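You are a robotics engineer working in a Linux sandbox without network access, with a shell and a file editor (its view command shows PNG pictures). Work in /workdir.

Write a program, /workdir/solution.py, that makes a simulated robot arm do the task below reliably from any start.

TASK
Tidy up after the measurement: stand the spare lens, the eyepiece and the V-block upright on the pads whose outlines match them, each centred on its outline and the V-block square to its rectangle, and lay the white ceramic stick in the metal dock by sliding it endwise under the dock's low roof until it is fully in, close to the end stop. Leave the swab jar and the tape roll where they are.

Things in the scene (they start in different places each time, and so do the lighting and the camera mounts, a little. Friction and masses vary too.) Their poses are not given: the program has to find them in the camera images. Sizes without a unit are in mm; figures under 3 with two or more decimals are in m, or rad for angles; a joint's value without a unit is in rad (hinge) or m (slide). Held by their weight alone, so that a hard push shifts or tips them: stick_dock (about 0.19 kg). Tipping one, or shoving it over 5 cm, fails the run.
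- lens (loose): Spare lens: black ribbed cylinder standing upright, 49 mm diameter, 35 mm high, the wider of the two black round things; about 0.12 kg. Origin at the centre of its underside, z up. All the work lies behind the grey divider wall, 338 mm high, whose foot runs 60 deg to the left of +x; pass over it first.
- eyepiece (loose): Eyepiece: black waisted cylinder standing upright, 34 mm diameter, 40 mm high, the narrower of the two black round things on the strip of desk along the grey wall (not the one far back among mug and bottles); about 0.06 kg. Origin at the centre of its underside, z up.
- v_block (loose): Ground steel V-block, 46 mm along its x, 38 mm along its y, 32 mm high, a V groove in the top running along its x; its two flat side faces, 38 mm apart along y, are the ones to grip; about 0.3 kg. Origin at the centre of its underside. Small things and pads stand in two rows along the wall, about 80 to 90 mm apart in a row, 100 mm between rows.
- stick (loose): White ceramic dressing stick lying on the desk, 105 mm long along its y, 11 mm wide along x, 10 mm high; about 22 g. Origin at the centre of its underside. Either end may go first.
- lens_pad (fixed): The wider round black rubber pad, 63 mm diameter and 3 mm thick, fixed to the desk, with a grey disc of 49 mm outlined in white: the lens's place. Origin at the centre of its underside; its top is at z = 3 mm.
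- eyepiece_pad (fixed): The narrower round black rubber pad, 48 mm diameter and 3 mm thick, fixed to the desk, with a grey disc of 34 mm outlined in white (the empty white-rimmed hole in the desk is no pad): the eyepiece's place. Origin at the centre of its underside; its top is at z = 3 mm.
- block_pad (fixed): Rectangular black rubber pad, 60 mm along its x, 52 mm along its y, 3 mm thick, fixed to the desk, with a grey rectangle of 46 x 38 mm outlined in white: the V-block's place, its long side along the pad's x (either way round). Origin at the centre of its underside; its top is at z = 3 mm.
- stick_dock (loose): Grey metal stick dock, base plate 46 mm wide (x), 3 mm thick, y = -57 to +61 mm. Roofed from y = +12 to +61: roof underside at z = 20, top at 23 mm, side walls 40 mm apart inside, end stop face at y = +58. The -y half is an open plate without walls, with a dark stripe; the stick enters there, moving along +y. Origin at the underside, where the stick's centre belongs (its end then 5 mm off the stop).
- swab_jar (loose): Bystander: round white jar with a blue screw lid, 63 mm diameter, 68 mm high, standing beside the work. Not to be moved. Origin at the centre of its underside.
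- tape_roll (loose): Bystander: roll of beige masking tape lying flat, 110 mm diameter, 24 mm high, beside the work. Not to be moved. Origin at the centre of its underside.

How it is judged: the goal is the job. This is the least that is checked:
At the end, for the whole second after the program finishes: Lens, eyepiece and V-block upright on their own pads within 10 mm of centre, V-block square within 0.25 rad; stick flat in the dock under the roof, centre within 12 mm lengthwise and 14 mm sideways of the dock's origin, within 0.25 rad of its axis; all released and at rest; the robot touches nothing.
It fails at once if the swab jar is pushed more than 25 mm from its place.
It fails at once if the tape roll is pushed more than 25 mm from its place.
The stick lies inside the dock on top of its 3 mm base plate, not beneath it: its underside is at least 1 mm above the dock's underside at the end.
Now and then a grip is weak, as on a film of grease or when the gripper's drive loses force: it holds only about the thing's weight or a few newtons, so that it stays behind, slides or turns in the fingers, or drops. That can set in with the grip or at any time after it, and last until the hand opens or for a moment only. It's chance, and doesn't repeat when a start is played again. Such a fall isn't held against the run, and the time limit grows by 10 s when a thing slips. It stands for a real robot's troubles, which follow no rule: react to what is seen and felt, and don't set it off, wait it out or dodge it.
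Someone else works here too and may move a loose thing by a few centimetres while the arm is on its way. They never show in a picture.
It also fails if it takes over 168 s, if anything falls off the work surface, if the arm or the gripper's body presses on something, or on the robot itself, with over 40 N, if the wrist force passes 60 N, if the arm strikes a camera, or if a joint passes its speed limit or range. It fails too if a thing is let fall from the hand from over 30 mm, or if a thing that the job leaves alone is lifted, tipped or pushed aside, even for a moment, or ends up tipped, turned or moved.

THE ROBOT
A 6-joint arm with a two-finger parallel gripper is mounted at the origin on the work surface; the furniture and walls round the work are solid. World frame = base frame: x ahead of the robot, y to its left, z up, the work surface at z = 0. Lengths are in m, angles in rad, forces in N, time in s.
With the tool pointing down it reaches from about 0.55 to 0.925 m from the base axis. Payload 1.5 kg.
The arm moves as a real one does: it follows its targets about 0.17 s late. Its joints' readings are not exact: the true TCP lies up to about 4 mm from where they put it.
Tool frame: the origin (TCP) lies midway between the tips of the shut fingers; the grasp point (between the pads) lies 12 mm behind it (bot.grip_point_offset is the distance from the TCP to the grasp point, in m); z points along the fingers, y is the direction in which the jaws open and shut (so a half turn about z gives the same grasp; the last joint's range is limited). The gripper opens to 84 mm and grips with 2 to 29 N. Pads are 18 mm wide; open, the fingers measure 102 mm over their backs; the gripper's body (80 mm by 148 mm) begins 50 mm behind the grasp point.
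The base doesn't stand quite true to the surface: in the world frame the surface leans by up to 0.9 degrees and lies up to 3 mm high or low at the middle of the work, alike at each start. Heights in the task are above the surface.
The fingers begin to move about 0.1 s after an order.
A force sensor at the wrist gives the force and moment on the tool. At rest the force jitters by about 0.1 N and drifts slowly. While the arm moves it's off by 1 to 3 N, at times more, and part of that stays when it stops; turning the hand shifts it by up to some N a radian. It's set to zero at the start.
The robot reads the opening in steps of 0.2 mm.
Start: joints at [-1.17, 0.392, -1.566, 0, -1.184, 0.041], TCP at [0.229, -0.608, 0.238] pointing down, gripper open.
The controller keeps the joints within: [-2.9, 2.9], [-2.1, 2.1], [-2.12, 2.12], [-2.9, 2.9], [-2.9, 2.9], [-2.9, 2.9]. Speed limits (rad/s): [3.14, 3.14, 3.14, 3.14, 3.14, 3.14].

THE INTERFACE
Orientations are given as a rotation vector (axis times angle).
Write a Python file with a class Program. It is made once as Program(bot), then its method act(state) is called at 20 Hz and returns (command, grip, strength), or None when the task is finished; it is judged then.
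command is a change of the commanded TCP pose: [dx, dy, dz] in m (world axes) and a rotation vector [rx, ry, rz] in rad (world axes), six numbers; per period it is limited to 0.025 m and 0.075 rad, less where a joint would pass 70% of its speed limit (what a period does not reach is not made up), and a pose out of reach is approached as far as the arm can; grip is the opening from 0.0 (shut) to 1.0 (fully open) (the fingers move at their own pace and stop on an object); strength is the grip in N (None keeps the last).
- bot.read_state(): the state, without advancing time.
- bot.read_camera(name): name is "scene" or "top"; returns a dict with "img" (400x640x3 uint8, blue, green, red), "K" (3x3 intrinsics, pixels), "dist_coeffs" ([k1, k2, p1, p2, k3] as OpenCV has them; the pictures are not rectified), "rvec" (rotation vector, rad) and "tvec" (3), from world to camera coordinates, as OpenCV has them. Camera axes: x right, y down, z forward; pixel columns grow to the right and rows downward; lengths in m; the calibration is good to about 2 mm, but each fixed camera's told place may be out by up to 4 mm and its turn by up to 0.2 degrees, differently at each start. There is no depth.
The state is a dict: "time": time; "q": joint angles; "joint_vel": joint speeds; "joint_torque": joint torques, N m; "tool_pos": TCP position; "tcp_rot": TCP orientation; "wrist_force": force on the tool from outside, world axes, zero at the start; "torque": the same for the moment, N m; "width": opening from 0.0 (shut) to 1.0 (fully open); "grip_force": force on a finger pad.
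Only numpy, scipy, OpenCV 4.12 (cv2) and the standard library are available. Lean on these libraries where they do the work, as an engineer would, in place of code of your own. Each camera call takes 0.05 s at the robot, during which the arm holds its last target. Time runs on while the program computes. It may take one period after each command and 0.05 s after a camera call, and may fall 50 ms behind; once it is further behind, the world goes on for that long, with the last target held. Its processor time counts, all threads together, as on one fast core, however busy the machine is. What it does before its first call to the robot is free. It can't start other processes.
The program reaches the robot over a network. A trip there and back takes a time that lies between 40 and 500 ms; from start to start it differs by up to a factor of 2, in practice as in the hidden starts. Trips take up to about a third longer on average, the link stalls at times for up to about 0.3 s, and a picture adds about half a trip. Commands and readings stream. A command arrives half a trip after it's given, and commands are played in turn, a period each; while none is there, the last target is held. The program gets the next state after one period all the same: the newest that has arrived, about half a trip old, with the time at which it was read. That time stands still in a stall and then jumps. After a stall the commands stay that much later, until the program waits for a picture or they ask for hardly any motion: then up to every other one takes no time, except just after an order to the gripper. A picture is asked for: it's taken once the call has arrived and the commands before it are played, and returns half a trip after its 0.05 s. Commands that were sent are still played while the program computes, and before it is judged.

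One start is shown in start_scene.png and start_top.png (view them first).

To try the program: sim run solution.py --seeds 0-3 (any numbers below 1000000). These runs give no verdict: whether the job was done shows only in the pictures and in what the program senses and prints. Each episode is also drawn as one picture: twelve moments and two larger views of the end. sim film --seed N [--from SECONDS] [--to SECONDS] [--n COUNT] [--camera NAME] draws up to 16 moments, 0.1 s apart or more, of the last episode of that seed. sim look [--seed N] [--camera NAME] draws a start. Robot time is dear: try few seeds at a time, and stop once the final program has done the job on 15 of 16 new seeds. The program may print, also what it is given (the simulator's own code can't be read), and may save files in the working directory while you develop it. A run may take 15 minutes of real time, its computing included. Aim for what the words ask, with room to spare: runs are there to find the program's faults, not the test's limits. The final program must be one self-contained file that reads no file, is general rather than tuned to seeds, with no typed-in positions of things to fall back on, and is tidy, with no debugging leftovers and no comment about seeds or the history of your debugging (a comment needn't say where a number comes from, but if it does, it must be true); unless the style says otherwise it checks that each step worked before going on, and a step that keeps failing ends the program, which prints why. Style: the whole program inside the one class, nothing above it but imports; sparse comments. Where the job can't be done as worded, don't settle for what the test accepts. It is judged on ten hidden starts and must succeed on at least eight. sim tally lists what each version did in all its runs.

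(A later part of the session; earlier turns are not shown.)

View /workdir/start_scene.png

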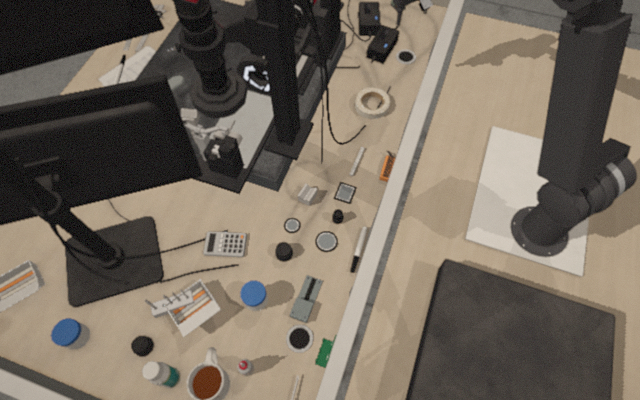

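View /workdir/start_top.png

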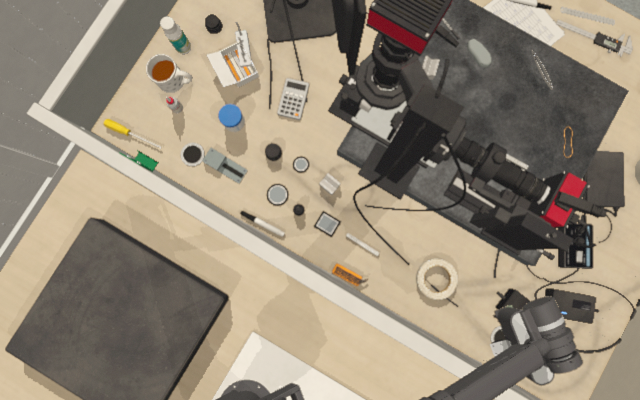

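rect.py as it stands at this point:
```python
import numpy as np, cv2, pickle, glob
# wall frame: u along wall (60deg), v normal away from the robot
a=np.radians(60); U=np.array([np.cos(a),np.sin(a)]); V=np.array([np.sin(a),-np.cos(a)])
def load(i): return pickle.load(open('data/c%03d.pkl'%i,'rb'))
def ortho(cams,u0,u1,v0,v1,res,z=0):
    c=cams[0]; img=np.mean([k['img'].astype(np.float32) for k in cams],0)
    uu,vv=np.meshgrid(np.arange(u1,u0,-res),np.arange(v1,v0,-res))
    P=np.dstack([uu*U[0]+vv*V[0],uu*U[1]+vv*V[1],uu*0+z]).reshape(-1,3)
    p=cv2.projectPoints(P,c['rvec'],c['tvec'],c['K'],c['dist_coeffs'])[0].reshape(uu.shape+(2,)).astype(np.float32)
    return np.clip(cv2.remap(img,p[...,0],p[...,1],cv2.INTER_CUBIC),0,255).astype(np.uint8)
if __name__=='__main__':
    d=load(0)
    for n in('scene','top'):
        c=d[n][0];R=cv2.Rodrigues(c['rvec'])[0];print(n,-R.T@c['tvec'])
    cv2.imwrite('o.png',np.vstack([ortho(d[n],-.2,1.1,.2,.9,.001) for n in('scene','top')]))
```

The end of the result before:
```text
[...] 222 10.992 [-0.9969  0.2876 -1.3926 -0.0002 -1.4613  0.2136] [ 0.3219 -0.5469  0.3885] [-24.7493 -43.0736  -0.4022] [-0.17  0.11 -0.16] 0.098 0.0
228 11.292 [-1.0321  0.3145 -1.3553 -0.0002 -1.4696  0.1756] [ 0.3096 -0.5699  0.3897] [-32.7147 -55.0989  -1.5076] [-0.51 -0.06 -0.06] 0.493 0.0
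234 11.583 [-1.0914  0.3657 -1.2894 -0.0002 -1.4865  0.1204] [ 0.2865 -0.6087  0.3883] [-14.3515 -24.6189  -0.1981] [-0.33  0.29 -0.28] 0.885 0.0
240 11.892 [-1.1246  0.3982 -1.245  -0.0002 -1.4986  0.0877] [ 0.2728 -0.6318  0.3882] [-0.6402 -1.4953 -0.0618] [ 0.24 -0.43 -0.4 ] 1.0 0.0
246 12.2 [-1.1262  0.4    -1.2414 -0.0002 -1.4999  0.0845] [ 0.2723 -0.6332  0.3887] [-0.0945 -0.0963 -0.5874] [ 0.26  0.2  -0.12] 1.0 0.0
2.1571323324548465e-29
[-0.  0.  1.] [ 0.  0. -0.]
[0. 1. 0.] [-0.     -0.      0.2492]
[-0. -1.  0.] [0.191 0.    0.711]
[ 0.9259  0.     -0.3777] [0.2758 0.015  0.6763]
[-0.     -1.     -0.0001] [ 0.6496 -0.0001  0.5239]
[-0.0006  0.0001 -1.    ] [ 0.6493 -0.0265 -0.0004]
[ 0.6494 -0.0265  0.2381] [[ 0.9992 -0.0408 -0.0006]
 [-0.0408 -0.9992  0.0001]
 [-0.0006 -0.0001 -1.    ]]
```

```bash
cd /workdir; cat > probe2.py <<'E'
import numpy as np, pickle
from scipy.spatial.transform import Rotation as R
a=np.radians(60); U=np.array([np.cos(a),np.sin(a),0]); V=np.array([np.sin(a),-np.cos(a),0]); Z=np.array([0,0,1.])
class Program:
    def __init__(s,bot):
        s.bot=bot; s.log=[]; s.g=s.run(); s.grip=1.; s.pics=[]
    def act(s,st):
        s.st=st
        c=next(s.g,None)
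        if c is None:
            pickle.dump((s.log,s.pics),open('probe2.pkl','wb')); return None
        s.log.append((st,c,s.grip)); s.p=s.p+c[:3]
        return c,s.grip,20
    def mv(s,u,v,z,r=0,sp=.2,w=8):
        d=u*U+v*V+z*Z-s.p; n=int(max(np.linalg.norm(d)/sp,abs(r)/.9,.4)*20)
        for k in np.diff(.5-.5*np.cos(np.linspace(0,np.pi,n+1))): yield np.r_[d,0,0,r]*k
        for _ in range(w): yield np.zeros(6)
    def pic(s): s.pics.append((s.st,[s.bot.read_camera(n) for n in('scene','top')]))
    def touch(s,u,v):
        yield from s.mv(u,v,.08); yield from s.mv(u,v,.012,sp=.08,w=14)
        f0=s.st['wrist_force']; L=[]
        while s.st['wrist_force'][2]-f0[2]<3 and s.p[2]>-.014:
            L.append((s.p[2]*1e3,s.st['tool_pos'][2]*1e3,s.st['wrist_force'][2]-f0[2])); yield np.r_[0,0,-.0003,0,0,0]
        for _ in range(14):
            L.append((s.p[2]*1e3,s.st['tool_pos'][2]*1e3,s.st['wrist_force'][2]-f0[2])); yield np.zeros(6)
        L=np.array(L); print(u,v,'noise',L[:-20,2].min().round(2),L[:-20,2].max().round(2),s.st['q'].round(2)); print(L[-19::2].T.round(1))
        s.pic()
        yield from s.mv(u,v,.08,w=0)
    def run(s):
        np.set_printoptions(suppress=True,linewidth=200)
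        s.p=s.st['tool_pos'].copy()
        y=R.from_rotvec(s.st['tcp_rot']).as_matrix()[:,1]
        r=np.radians(150)-np.arctan2(y[1],y[0]); r=r%np.pi
        yield from s.mv(-.15,.525,.24,r); s.pic()
        yield from s.mv(.0,.525,.24); s.pic()
        yield from s.mv(.16,.53,.12); s.pic()
        yield from s.mv(.25,.64,.07); s.pic()
        yield from s.mv(.31,.53,.07); s.pic()
        s.grip=.3
        yield from s.touch(.30,.53)
        yield from s.touch(.365,.615)
        yield from s.touch(.17,.60)
        s.grip=1
        yield from s.mv(.08,.63,.07); s.pic()
        yield from s.mv(.03,.53,.07); s.pic()
        s.grip=.5
        yield from s.touch(-.05,.533)
        yield from s.mv(-.11,.53,.07); s.pic()
E
sim run probe2.py --seeds 0
cat > v3.py <<'E'
from rect import *
log,pics=pickle.load(open('probe2.pkl','rb'))
rows=[np.hstack([ortho([c],-.36,.54,.42,.75,.0018) for c in p[1]]) for p in pics]
cv2.imwrite('o.png',np.hstack([np.vstack(rows[:6]),np.vstack(rows[6:12])]))
E
python3 v3.py
```

View /workdir/o.png

```text
seed 0: ran (46.13 s)
  peaks (forces smoothed over 0.04 s; joint_speed as a share of its limit): {'wrist_N': 25.52, 'joint_speed': 0.37}
  printed:
    0.3 0.53 noise -0.12 0.41 [ 0.03  0.61 -1.82 -0.   -0.71 -1.01]
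    [[-1.5 -2.1 -2.7 -3.  -3.  -3.  -3.  -3.  -3.  -3. ]
     [ 1.1  0.5 -0.1 -0.3 -0.4 -0.5 -0.5 -0.5 -0.5 -0.5]
     [-0.   0.1  0.   5.2  8.7 12.8 15.  15.4 15.4 15.5]]
    0.365 0.615 noise -0.34 0.27 [ 0.05  0.76 -1.54 -0.   -0.85 -1.  ]
    [[-1.5 -2.1 -2.7 -3.  -3.  -3.  -3.  -3.  -3.  -3. ]
     [ 1.2  0.6 -0.1 -0.1 -0.2 -0.3 -0.3 -0.4 -0.3 -0.3]
     [-0.1 -0.   0.8  4.   7.5 10.3 11.8 12.4 12.4 12.4]]
    0.17 0.6 noise -0.32 0.36 [-0.21  0.63 -1.79 -0.   -0.73 -1.25]
    [[-4.8 -5.4 -6.  -6.3 -6.3 -6.3 -6.3 -6.3 -6.3 -6.3]
     [-0.7 -1.4 -1.9 -2.  -2.1 -2.2 -2.2 -2.3 -2.3 -2.3]
     [ 0.   0.   2.3  6.1 10.4 13.2 17.4 20.8 23.7 24.4]]
    -0.05 0.533 noise -0.12 0.37 [-0.57  0.52 -2.    0.   -0.62 -1.61]
    [[-5.1 -5.7 -6.3 -6.6 -6.6 -6.6 -6.6 -6.6 -6.6 -6.6]
     [-2.4 -3.  -3.7 -4.  -4.1 -4.2 -4.2 -4.2 -4.2 -4.2]
     [ 0.3  0.   0.1  5.7  9.4 14.6 17.6 18.2 18.5 18.4]]
seed 0 drawn, picture: /workdir/pics/film_14_0.png
1 run
```

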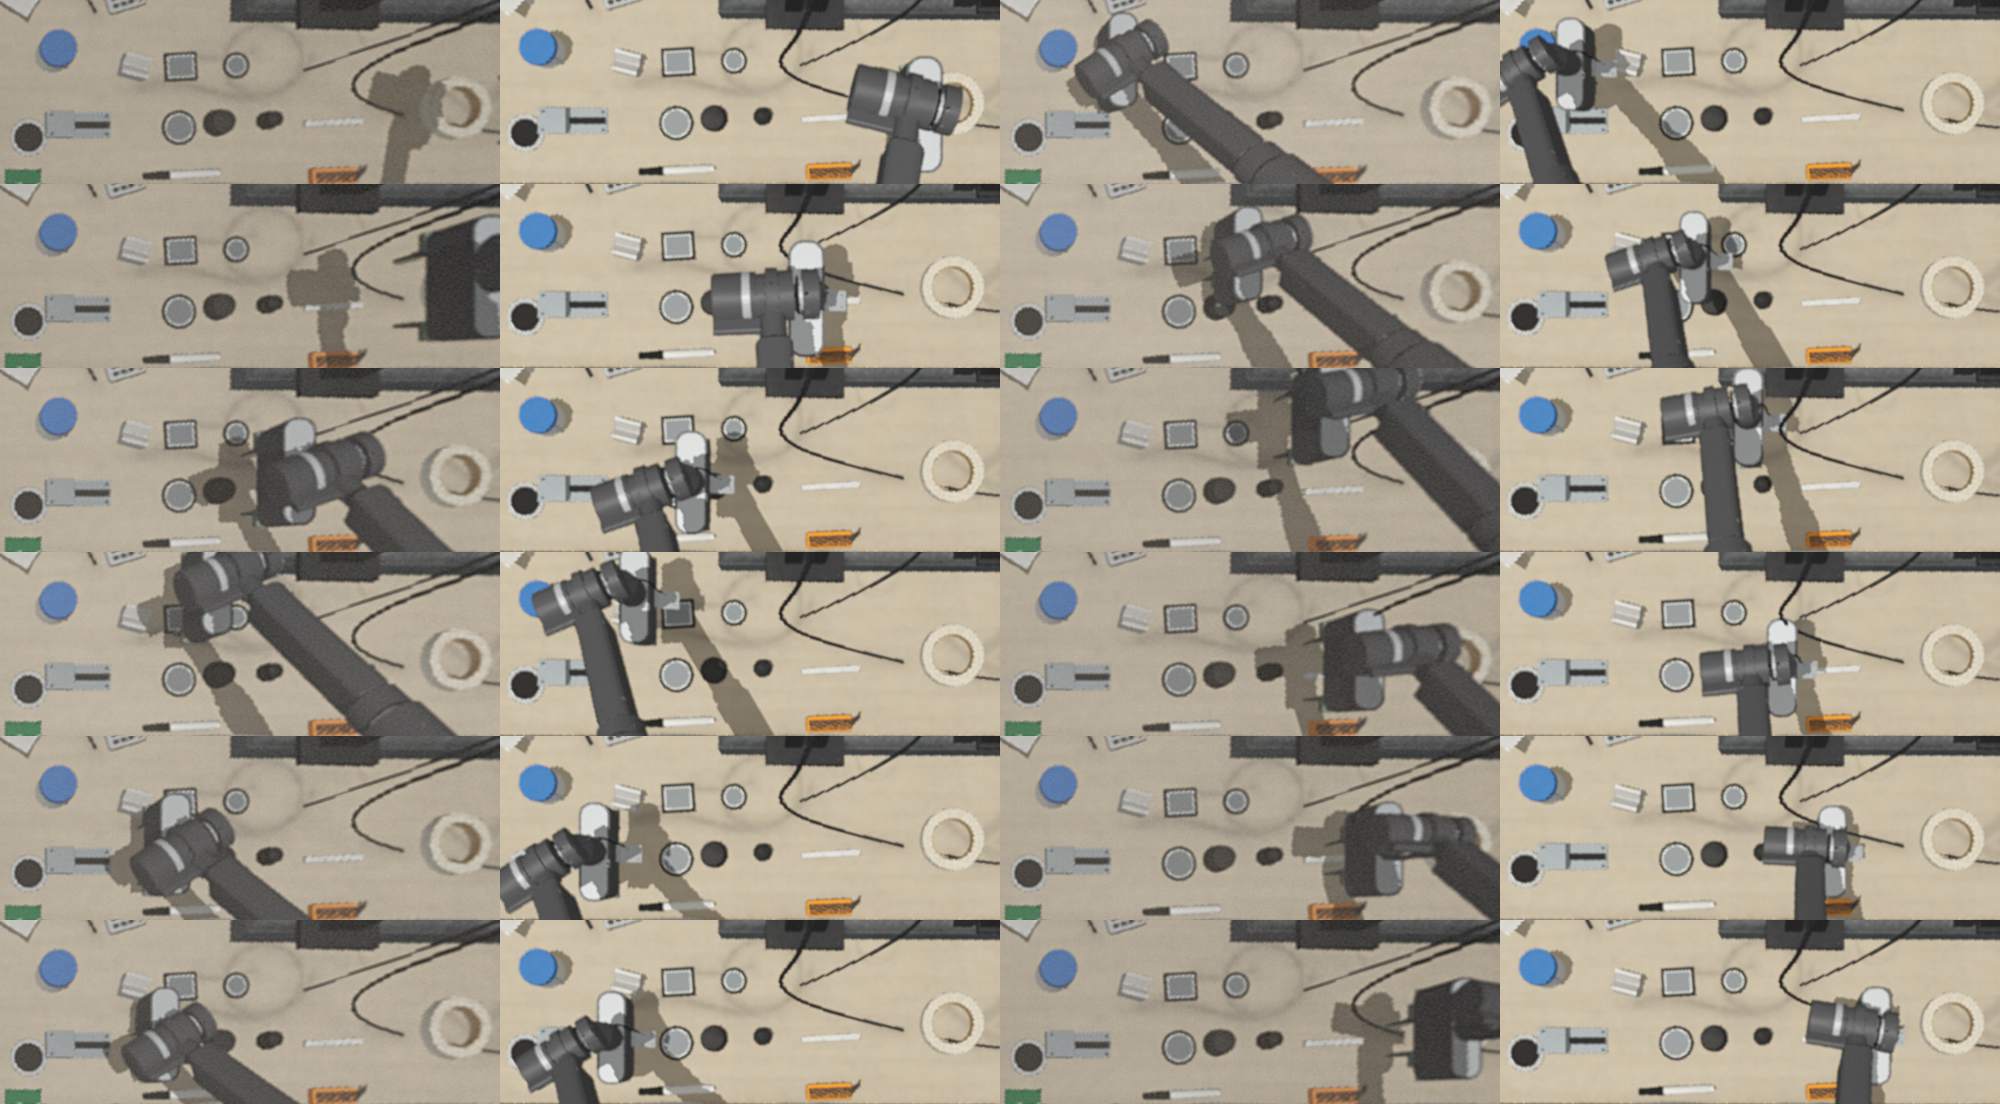

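```bash
cd /workdir; cat > v4.py <<'E'
from rect import *
rows=[]
for i in (1,6,10,11):
  d=load(i)
  for n in('scene','top'):
    o=ortho(d[n][:1],-.12,.46,.485,.68,.0006); f=np.log(o.astype(np.float32)+10)
    c=f[...,0]-f[...,2]; c=np.clip((c-np.median(c))*700+80,0,255).astype(np.uint8)
    rows.append(np.hstack([o,np.dstack([c]*3)]))
cv2.imwrite('o.png',np.vstack(rows[:4]));cv2.imwrite('o1.png',np.vstack(rows[4:]))
log,pics=pickle.load(open('probe2.pkl','rb'))
F=np.array([l[0]['wrist_force'] for l in log]);P=np.array([l[0]['tool_pos'] for l in log])
for i in range(0,len(F),12):print(i,(P[i,:2]@U).round(3),(P[i,:2]@V).round(3),P[i,2].round(3),F[i].round(1),end=' | ' if i%36!=24 else '\n')
E
python3 v4.py
```

View /workdir/o.png

View /workdir/o1.png

```text
0 -0.412 0.502 0.238 [0. 0. 0.] | 12 -0.409 0.503 0.239 [-0.4  0.1 -0. ] | 24 -0.352 0.508 0.24 [-3.4 -0.3 -0.1]
36 -0.256 0.517 0.241 [-6.4 -3.3 -0.2] | 48 -0.176 0.524 0.241 [-6.1 -6.4  0.2] | 60 -0.15 0.525 0.24 [-5.9 -8.2 -0.2]
72 -0.093 0.525 0.24 [-5.9 -9.2  0.6] | 84 -0.0 0.525 0.24 [-6.2 -8.3 -0.2] | 96 0.053 0.527 0.202 [-6.4 -9.9  0.6]
108 0.157 0.528 0.121 [-6.1 -7.9 -0.5] | 120 0.173 0.546 0.114 [-7.6 -8.3  0.5] | 132 0.249 0.639 0.07 [-5.1 -8.1 -0.3]
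144 0.269 0.606 0.068 [-5.2 -8.1 -1.5] | 156 0.31 0.53 0.07 [-6.  -8.1 -0.2] | 168 0.302 0.53 0.08 [-5.8 -8.1 -0.2]
180 0.3 0.531 0.071 [-6.2 -8.3  0.3] | 192 0.3 0.53 0.014 [-6.2 -8.2 -0.6] | 204 0.3 0.53 0.012 [-6.2 -8.2 -0.1]
216 0.3 0.53 0.01 [-6.2 -8.1  0.2] | 228 0.3 0.53 0.006 [-6.1 -8.1  0.2] | 240 0.3 0.53 0.002 [-5.6 -8.2 -0.1]
252 0.3 0.53 -0.0 [-8.  -7.9  8.7] | 264 0.3 0.53 -0.001 [-10.6  -7.7  15.4] | 276 0.298 0.527 0.052 [-6.2 -8.4  0.4]
288 0.356 0.611 0.08 [-5.1 -7.3 -0.2] | 300 0.366 0.616 0.074 [-6.3 -7.9  0.3] | 312 0.365 0.615 0.014 [-5.9 -7.9 -0.4]
324 0.365 0.615 0.012 [-5.8 -8.  -0.1] | 336 0.365 0.615 0.01 [-5.8 -7.9  0.2] | 348 0.365 0.615 0.006 [-5.8 -7.9  0.2]
360 0.365 0.615 0.002 [-6.1 -7.7  0. ] | 372 0.365 0.615 -0.0 [-8.1 -7.9  7.7] | 384 0.365 0.615 -0.0 [-10.2  -7.9  12.5]
396 0.363 0.612 0.051 [-5.7 -8.4 -0. ] | 408 0.271 0.607 0.079 [-6.4 -8.5  0. ] | 420 0.171 0.6 0.08 [-6.1 -8.1 -0. ]
432 0.17 0.601 0.061 [-7.  -8.4 -0. ] | 444 0.17 0.6 0.016 [-5.8 -7.9  0.3] | 456 0.17 0.6 0.012 [-6.1 -7.8  0.4]
468 0.17 0.6 0.01 [-6.2 -7.9  0.4] | 480 0.17 0.6 0.007 [-6.1 -8.3 -0. ] | 492 0.17 0.6 0.003 [-5.9 -7.8 -0.1]
504 0.17 0.6 -0.001 [-5.8 -8.3  0.1] | 516 0.17 0.6 -0.002 [-9.6 -6.8 15.3] | 528 0.17 0.6 -0.002 [-13.   -5.7  24.7]
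540 0.167 0.599 0.071 [-5.9 -7.2  0.8] | 552 0.08 0.63 0.07 [-5.8 -7.9  0. ] | 564 0.042 0.556 0.069 [-6.8 -9.  -0.3]
576 0.025 0.53 0.071 [-5.2 -7.6 -0.1] | 588 -0.05 0.532 0.08 [-5.6 -7.8  0.1] | 600 -0.05 0.534 0.045 [-6.2 -8.7 -0.6]
612 -0.05 0.533 0.013 [-6.1 -8.   0.1] | 624 -0.05 0.533 0.012 [-5.8 -7.8  0.2] | 636 -0.05 0.533 0.008 [-6.  -7.9  0.1]
648 -0.05 0.533 0.004 [-5.8 -7.7  0.3] | 660 -0.05 0.533 0.001 [-5.9 -7.9  0.3] | 672 -0.05 0.533 -0.003 [-6.2 -7.6  0.4]
684 -0.05 0.533 -0.004 [-8.4 -5.3 18.1] | 696 -0.05 0.533 -0.004 [-8.8 -5.2 18.6] | 708 -0.066 0.531 0.074 [-5.4 -7.8  0.2]
```

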